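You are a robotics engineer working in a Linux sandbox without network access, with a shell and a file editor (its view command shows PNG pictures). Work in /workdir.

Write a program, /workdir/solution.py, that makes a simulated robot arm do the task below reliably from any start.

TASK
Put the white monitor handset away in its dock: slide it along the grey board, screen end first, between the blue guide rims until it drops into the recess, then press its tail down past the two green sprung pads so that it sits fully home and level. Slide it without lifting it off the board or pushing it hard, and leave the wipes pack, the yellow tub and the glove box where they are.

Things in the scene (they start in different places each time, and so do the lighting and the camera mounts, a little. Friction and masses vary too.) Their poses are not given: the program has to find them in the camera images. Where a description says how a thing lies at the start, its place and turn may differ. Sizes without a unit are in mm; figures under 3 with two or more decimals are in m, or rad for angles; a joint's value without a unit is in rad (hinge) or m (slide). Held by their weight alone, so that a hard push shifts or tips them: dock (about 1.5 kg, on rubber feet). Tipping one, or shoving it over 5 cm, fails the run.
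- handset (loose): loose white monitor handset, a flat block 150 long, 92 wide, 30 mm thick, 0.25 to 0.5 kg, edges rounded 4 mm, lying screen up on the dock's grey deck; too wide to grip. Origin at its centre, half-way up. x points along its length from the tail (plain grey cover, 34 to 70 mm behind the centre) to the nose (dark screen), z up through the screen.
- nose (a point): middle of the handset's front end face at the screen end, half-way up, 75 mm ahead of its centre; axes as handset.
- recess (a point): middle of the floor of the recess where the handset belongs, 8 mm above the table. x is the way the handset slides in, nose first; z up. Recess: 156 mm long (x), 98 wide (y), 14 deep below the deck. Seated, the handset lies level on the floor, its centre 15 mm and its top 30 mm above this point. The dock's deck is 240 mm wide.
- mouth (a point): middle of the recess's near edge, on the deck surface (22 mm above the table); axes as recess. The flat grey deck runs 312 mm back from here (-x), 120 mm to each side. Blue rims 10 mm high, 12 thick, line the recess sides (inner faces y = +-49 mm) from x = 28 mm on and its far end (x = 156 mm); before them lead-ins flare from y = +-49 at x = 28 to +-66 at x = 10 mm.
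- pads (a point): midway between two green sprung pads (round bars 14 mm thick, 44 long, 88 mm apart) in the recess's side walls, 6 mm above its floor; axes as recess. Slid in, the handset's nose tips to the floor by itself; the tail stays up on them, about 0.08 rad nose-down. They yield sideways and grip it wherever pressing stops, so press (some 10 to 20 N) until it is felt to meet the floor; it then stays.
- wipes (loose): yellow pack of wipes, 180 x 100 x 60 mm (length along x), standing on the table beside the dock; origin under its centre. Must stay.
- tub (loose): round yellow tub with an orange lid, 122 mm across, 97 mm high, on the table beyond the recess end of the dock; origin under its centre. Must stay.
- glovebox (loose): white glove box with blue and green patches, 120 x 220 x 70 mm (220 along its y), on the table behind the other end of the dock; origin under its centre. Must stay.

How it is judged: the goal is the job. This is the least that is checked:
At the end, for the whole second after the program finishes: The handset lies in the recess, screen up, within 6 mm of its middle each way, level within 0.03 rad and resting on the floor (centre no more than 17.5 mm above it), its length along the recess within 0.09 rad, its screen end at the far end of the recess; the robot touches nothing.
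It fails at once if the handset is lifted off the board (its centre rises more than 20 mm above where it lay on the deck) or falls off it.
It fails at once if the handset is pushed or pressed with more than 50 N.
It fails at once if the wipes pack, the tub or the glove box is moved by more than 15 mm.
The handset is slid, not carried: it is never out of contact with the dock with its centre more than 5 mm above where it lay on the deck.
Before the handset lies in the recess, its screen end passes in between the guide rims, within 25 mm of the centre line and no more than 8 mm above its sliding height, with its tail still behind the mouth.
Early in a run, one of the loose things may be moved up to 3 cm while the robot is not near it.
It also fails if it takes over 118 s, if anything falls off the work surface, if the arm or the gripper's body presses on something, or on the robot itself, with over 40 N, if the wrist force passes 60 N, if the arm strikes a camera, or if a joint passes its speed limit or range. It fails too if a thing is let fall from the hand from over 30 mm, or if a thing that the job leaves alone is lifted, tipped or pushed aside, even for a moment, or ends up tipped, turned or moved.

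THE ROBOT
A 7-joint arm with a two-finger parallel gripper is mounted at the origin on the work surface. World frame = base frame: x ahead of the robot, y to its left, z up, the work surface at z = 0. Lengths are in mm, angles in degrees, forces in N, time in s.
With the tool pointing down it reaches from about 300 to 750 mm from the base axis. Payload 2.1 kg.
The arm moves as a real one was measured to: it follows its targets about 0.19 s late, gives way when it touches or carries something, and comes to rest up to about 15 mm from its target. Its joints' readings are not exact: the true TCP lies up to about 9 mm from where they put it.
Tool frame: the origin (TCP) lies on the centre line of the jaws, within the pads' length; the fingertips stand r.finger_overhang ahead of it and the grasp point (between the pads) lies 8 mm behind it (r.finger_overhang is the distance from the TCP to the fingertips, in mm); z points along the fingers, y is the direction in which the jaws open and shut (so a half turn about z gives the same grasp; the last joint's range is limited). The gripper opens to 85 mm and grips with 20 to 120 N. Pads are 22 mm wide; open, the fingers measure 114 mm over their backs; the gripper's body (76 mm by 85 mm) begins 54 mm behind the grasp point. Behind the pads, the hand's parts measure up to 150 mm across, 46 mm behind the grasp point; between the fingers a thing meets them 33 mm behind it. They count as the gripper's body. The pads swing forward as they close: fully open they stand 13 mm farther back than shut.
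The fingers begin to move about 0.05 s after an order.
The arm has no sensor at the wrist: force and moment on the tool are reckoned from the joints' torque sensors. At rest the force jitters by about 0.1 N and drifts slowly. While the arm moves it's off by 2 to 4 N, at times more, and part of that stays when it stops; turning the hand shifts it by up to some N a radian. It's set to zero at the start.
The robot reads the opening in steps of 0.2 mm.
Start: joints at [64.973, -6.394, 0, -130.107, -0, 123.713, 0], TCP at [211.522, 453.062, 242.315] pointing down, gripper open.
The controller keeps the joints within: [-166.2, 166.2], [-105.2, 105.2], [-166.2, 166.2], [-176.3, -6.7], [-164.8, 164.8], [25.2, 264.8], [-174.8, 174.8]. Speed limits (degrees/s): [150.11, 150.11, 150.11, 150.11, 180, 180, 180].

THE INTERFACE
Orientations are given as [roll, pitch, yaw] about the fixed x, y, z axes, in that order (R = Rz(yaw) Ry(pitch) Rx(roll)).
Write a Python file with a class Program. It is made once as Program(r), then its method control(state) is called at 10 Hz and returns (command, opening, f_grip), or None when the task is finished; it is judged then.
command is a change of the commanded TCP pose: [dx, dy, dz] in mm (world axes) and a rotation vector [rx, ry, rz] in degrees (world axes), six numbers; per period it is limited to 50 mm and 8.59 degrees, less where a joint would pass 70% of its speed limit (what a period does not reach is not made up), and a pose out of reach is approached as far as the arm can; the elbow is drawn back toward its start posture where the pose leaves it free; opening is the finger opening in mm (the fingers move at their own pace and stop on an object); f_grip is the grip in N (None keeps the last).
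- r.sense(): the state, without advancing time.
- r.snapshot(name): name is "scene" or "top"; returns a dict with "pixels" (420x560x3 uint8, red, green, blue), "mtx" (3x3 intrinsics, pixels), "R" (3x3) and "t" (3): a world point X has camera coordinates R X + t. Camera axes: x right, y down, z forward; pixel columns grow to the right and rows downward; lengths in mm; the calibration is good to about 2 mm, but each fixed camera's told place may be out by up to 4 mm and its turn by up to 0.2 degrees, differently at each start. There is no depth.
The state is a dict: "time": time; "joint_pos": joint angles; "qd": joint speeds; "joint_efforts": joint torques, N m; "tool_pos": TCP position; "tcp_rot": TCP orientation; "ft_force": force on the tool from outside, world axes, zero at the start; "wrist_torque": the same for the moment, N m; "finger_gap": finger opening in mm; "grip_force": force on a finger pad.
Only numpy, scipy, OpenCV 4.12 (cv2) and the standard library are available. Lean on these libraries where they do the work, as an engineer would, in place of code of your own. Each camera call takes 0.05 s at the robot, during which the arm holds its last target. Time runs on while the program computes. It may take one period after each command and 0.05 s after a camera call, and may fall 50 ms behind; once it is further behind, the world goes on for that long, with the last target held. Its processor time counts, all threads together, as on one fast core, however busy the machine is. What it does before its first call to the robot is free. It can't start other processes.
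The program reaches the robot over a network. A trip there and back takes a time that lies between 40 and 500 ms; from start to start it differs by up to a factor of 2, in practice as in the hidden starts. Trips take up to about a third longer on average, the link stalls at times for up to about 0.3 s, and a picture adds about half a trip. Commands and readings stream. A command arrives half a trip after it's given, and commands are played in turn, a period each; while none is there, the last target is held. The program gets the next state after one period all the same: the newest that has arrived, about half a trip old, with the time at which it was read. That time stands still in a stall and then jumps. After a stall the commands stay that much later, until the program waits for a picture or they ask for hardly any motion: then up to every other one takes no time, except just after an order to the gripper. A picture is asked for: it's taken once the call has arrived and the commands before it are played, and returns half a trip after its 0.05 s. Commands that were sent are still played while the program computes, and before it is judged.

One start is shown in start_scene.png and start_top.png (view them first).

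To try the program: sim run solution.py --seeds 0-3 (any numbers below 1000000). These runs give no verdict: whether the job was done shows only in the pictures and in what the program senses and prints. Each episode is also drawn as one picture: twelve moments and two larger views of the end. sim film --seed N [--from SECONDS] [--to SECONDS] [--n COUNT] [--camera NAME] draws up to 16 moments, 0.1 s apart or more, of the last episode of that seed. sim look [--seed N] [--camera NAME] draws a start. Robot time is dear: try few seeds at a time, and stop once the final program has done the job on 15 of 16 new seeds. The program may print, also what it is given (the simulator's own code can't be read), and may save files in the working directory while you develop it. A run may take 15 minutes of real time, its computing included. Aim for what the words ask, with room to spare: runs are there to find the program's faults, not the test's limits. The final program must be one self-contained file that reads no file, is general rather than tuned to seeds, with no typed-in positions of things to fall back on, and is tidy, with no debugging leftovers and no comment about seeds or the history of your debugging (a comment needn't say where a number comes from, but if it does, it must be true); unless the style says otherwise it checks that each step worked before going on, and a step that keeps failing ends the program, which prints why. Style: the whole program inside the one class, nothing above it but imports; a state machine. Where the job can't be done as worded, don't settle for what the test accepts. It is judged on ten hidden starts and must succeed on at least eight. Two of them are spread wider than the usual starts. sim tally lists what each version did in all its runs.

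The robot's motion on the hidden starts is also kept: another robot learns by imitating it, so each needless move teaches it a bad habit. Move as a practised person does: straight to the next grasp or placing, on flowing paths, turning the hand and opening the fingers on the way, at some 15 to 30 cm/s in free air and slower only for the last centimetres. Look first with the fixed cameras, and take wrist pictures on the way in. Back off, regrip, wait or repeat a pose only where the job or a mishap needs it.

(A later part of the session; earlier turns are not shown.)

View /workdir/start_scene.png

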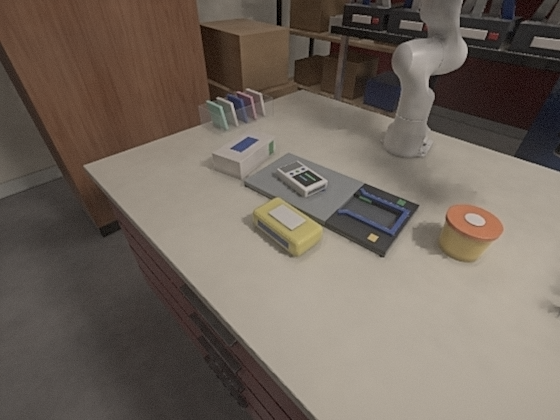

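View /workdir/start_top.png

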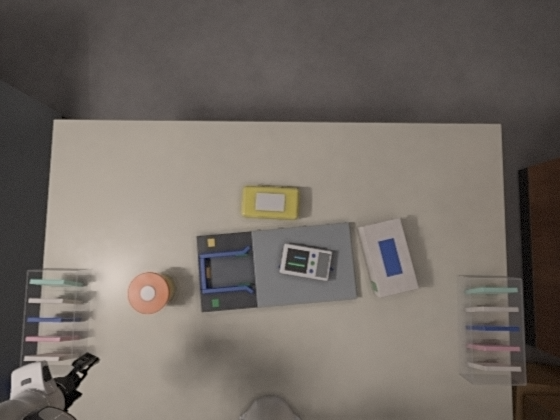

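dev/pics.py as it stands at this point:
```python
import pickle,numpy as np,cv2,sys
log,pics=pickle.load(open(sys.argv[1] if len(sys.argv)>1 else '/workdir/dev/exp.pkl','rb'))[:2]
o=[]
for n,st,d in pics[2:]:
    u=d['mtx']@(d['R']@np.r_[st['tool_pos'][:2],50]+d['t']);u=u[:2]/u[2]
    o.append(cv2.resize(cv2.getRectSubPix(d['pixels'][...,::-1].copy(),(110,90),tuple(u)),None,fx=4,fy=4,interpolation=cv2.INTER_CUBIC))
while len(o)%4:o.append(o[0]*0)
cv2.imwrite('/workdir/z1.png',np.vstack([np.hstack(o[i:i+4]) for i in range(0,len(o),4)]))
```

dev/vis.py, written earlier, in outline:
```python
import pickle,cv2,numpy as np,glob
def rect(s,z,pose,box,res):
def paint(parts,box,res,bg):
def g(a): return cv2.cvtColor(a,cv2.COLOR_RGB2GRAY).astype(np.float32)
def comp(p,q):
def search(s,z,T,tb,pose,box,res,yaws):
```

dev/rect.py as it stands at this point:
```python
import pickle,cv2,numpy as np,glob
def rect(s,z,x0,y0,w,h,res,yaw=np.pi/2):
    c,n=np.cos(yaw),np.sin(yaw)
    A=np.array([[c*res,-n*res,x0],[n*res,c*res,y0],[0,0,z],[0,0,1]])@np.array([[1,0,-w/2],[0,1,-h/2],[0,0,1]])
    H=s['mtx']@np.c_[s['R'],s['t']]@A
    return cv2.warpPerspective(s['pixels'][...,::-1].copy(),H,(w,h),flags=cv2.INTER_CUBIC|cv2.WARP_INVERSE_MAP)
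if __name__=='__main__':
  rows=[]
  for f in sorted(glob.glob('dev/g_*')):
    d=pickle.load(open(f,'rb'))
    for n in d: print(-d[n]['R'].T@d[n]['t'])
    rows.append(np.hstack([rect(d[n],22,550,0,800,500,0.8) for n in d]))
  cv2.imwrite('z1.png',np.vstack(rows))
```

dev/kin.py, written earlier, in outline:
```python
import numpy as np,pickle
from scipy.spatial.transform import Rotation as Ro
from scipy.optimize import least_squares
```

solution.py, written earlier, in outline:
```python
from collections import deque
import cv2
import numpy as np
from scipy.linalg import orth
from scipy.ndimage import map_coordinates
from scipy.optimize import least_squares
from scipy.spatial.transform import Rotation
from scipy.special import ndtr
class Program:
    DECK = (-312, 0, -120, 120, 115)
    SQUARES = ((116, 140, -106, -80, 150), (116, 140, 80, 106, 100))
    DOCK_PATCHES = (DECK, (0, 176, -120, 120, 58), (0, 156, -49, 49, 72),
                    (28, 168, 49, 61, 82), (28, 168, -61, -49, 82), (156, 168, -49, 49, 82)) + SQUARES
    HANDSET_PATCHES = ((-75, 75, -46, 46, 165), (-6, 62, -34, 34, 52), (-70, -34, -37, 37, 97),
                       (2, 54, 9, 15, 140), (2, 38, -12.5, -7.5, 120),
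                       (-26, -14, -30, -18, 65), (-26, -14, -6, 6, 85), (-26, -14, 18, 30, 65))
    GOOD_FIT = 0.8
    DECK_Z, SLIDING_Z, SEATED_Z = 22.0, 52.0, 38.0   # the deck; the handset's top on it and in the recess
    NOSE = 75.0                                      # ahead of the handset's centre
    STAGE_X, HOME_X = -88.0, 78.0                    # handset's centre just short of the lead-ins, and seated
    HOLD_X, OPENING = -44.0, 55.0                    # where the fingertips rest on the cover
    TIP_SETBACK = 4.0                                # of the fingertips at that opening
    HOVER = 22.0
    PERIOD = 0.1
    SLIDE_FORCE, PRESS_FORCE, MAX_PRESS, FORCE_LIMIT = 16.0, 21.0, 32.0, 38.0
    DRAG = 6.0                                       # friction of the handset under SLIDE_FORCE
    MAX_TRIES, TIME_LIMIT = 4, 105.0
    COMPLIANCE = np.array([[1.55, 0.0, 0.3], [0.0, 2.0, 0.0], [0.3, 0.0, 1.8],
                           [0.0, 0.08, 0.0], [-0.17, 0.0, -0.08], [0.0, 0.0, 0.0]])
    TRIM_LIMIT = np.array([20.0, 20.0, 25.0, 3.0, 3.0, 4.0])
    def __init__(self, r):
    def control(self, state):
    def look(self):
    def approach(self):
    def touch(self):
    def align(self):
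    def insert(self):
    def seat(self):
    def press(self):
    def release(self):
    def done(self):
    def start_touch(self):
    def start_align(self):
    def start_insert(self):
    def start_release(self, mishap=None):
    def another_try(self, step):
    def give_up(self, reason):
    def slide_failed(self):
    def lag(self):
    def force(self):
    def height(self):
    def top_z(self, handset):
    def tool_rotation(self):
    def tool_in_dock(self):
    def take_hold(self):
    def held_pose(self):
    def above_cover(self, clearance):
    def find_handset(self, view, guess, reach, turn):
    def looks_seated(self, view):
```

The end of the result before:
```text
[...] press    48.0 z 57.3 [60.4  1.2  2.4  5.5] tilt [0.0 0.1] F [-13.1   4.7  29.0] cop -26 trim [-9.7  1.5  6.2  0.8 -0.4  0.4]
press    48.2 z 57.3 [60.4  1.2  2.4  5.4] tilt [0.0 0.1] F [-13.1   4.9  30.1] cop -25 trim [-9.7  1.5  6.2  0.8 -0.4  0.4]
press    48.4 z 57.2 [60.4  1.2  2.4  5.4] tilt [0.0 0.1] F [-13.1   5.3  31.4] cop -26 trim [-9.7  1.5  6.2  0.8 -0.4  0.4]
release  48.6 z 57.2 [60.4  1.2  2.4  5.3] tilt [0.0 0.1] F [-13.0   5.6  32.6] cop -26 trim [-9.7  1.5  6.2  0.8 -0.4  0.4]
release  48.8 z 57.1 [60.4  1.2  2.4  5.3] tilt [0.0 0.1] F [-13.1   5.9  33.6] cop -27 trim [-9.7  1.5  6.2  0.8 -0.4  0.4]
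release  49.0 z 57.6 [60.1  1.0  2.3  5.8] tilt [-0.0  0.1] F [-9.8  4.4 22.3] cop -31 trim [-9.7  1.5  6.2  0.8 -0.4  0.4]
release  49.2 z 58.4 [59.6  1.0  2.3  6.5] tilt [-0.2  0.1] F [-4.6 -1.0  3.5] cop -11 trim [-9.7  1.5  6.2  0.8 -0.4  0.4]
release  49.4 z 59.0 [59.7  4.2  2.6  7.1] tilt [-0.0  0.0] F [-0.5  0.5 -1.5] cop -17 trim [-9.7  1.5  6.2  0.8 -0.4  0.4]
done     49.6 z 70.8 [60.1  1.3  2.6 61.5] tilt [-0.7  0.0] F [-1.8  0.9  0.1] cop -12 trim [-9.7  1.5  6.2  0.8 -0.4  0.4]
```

```bash
cd /workdir; python3 dev/pics.py dev/logs/0.pkl; sim film --seed 9 --from 8.5 --to 15 --n 12
```

View /workdir/z1.png

View /workdir/pics/film_5_9.png

```text
picture: /workdir/pics/part_0_9.png
```

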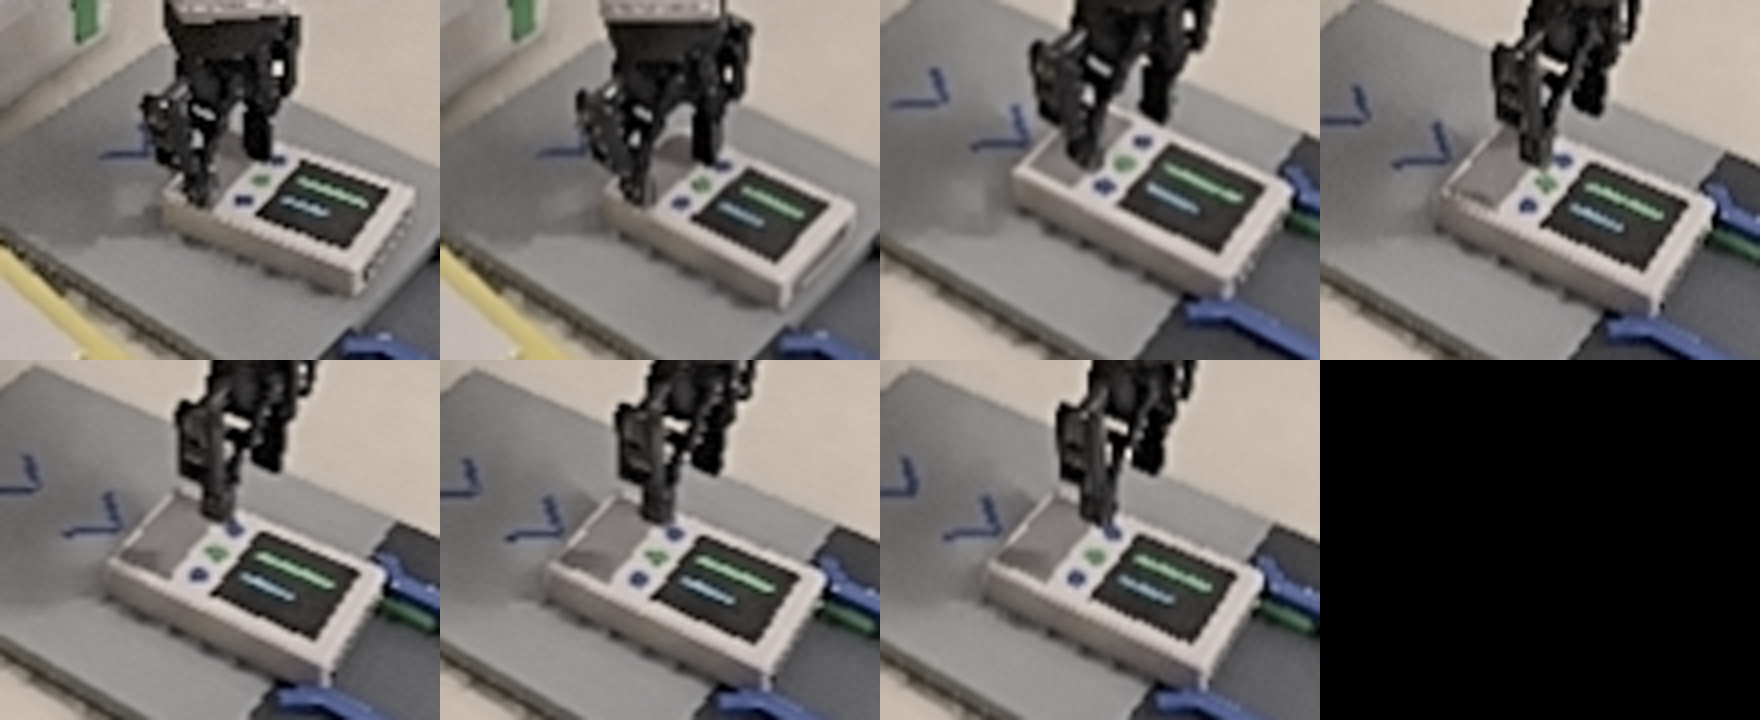

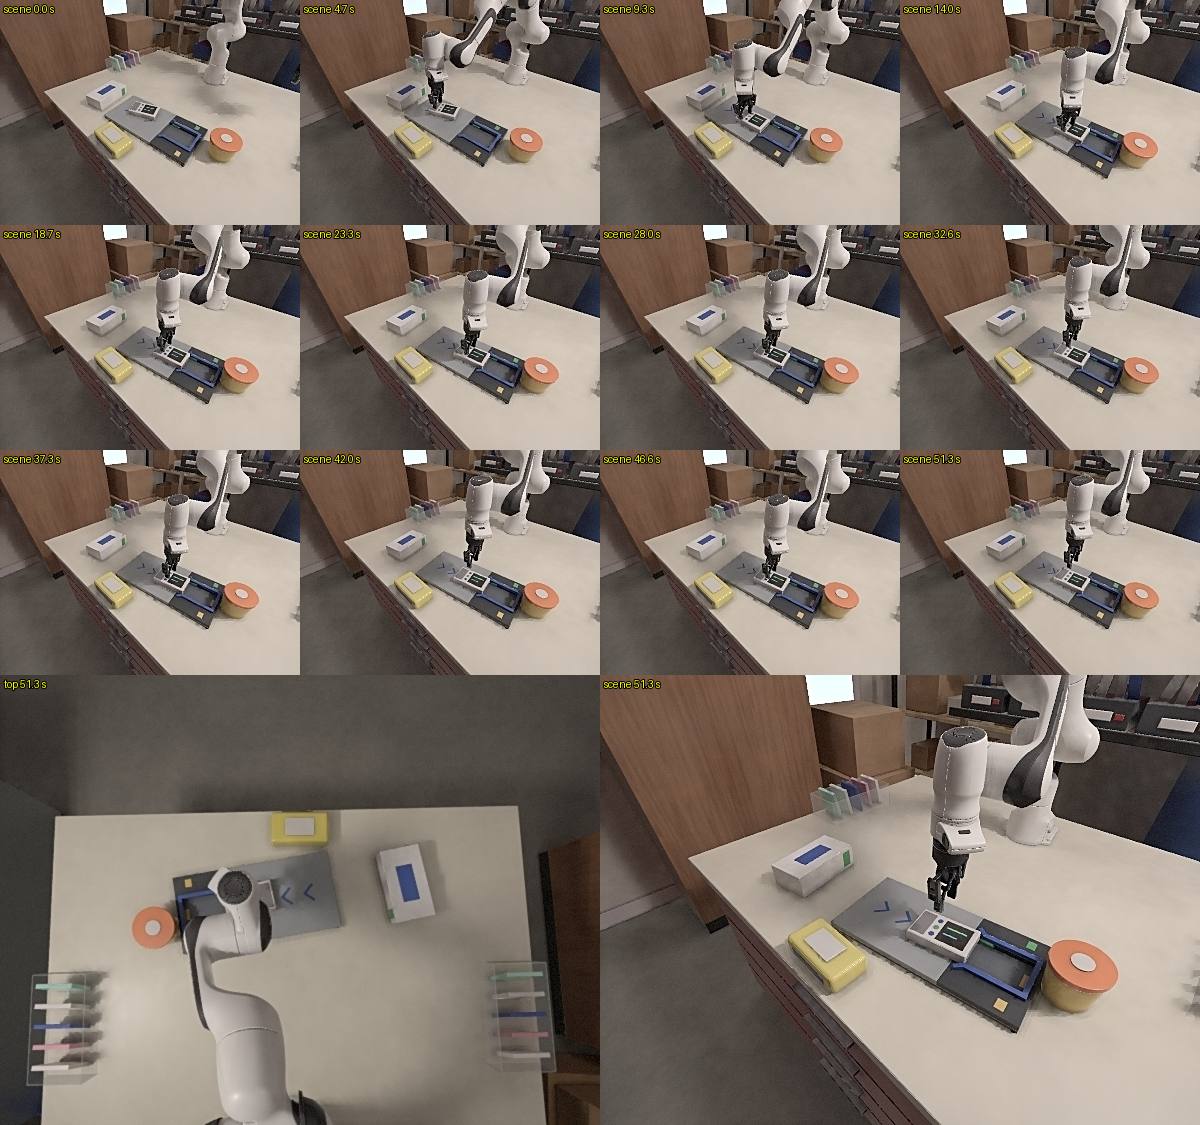

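```bash
cd /workdir/dev; cat > t2.py <<'E'
import sys;sys.path.insert(0,'..')
from solution import *
import pickle
from vis import rect
np.set_printoptions(precision=1,suppress=True)
log,pics=pickle.load(open('logs/0.pkl','rb'))
class R:
    finger_overhang=11
    sense=staticmethod(lambda:log[0]['st'])
    snapshot=staticmethod(lambda n:d)
b=Program(R);D=lambda p:np.r_[p[:2],np.degrees(p[2])]
m=b.markings((b.DECK,(-99,999,119,999),(-99,999,121,999))+b.SQUARES,[(-9,6,-105,-78),(107,149,-112,-74),(107,149,74,112),(60,164,113,126)])
o=[]
for k in (1,3,4,5):
    d=pics[k][2];v=b.picture('scene');g=b.search(v,b.dock_outline,22,(655,79,np.radians(96.5)),120,10,2)
    p,c=b.refine(v,m,22,g,20);h=b.search(v,b.screen_outline,52,b.compose(p,(-80,0,0)),90,20,5);h,c2=b.refine(v,b.screen_marks,52,h)
    q=b.relative(p,h);print(D(p),c,D(q),c2,'nose',b.compose(q,(75,0,0))[:2])
    im=rect(d,32,p,(-60,100,-100,100),.25)[...,::-1].copy()
    P=lambda x,y:(int((x+60)*4),int((y+100)*4))
    for s in(1,-1): cv2.polylines(im,[np.array([P(10,66*s),P(28,49*s),P(100,49*s)])],False,(0,255,255))
    cv2.polylines(im,[np.array([P(*b.compose(q,(x,y,0))[:2]) for x,y in((75,46),(75,-46),(-75,-46),(-75,46))])],True,(0,0,255));o.append(im)
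cv2.imwrite('../z1.png',np.hstack(o[:3]))
E
python3 t2.py
```

View /workdir/z1.png

```text
[657.1  76.9  97.5] 0.8485702810677845 [-147.8   34.2   15.8] 0.9357926962751478 nose [-75.7  54.7]
[654.3  79.   96.2] 0.8953834963903673 [-86.   -2.9   2.6] 0.9507497380310818 nose [-11.    0.5]
[639.9 171.3  98.6] 0.8877466292532894 [-52.6  -6.9   0.7] 0.9518522379951654 nose [22.4 -6. ]
[640.  171.3  98.6] 0.8851314234249638 [-51.2  -7.4   2.5] 0.9539790909750296 nose [23.7 -4.1]
```

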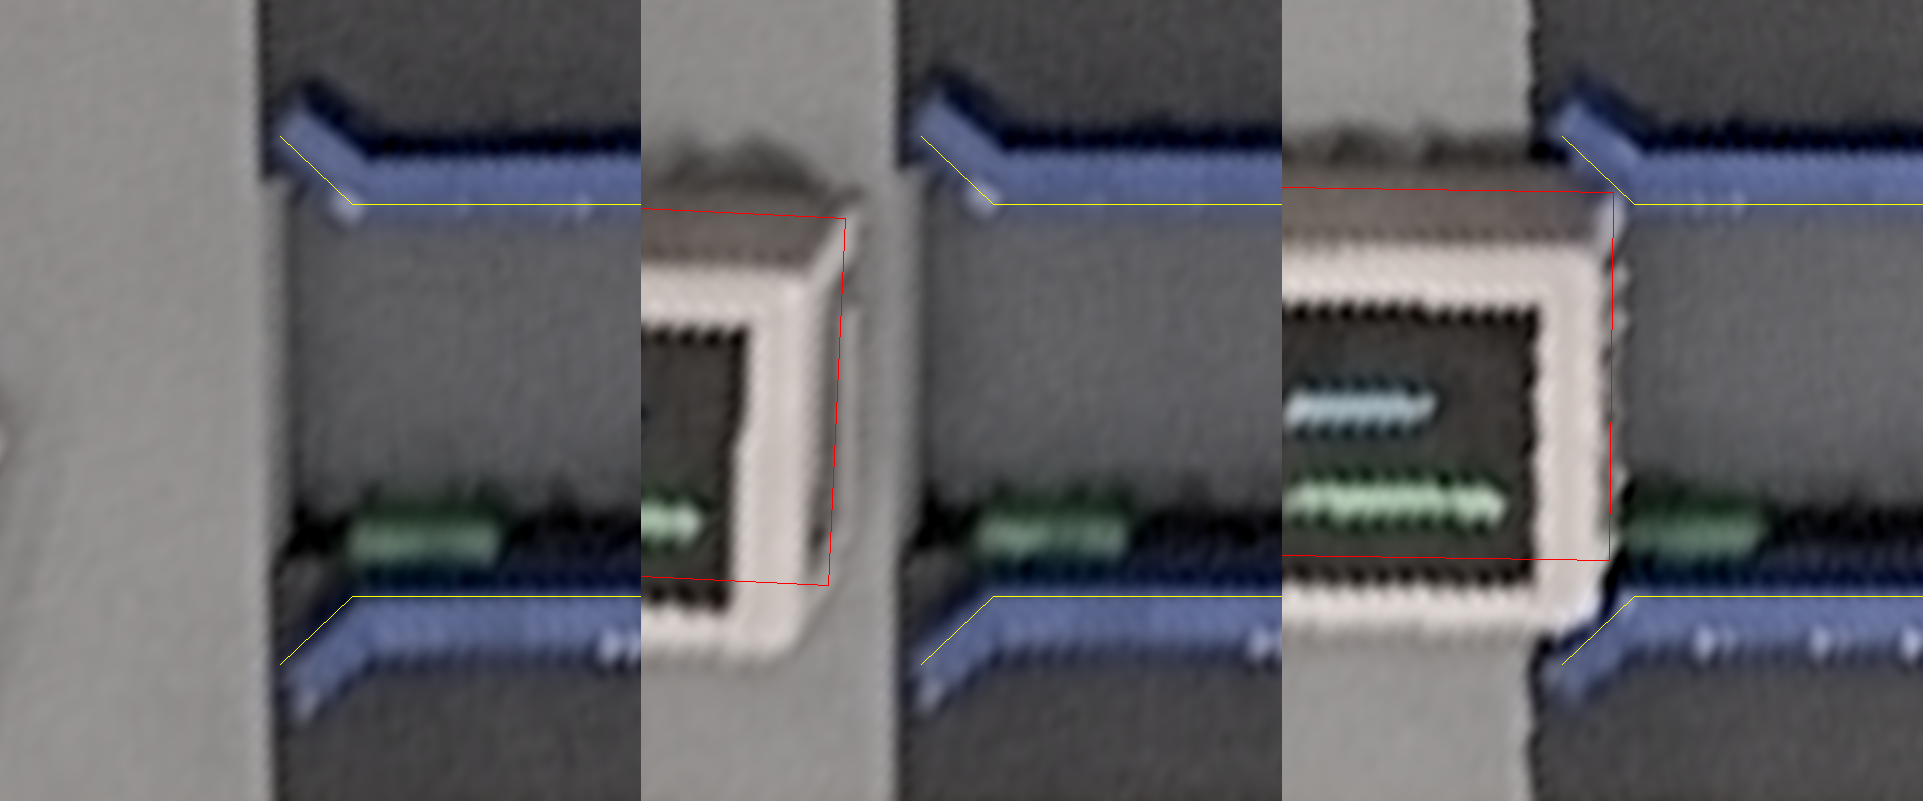

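```bash
cd /workdir/dev; cat > fr.py <<'E'
from kin import *
import sys
Kq=np.diag([40,30,50,25,35,25,10.])
def samples():
    for f in('exp9a.pkl','exp9b.pkl'):
        log=pickle.load(open(f,'rb'))[0]
        yield [(st,p,Ro.from_euler('xyz',[np.pi,0,y])) for _,st,p,y in log],5
    for f in sys.argv[1:]:
        log=pickle.load(open(f'logs/{f}.pkl','rb'))[0]
        yield [(l['st'],*l['cmd']) for l in log],log[-1]['lag']
A=[];B=[]
for log,lag in samples():
    s=np.zeros(7)
    for i in range(8,len(log)-1):
        st=log[i][0];dq=np.radians(st['joint_pos']-log[i-1][0]['joint_pos'])
        s=np.clip(s+dq/.002,-1,1)
        if np.linalg.norm(log[i-lag+2][1]-log[i-lag-2][1])>14 or (log[i-lag+2][2]*log[i-lag-2][2].inv()).magnitude()>.03: continue
        if np.linalg.norm(dq)<5e-4: continue
        if np.linalg.norm(st['tool_pos']-log[i-1][0]['tool_pos'])>4: continue
        e,R,J=fk(st['joint_pos'],.2694);G=J@np.linalg.inv(Kq+J.T@np.diag([400]*3+[15]*3)@J)
        _,p,r=log[i-lag]
        dx=np.r_[(st['tool_pos']-p)/1e3,(Ro.from_euler('xyz',st['tcp_rot'],degrees=True)*r.inv()).as_rotvec()]
        F=st['ft_force']-[-1,0,-.5] if np.linalg.norm(st['ft_force'])>4 else np.zeros(3)
        w=np.array([1e3]*3+[200]*3)
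        A.append(np.c_[-G*s,G]*w[:,None]);B.append((dx-G@J[:3].T@F)*w)
A=np.array(A);B=np.array(B);print(len(B),'rms0',np.sqrt((B**2).mean(0)))
for n in 7,14:
    a=A[:,:,:n].reshape(-1,n);x=np.linalg.solve(a.T@a+30*np.eye(n),a.T@B.ravel());print(x,np.sqrt(((B-A[:,:,:n]@x)**2).mean(0)))
E
python3 fr.py
```

```text
147 rms0 [5.051 2.583 3.156 2.035 3.048 2.09 ]
[ 0.216 -0.428 -0.736  0.891  0.113  0.913  0.212] [3.556 1.697 3.264 1.336 2.311 1.421]
[ 0.13   0.972 -0.137 -0.02   0.183  0.68   0.279  0.468  1.725  0.126 -1.337  0.204 -0.274  0.037] [2.755 1.537 2.472 1.295 2.246 1.334]
```

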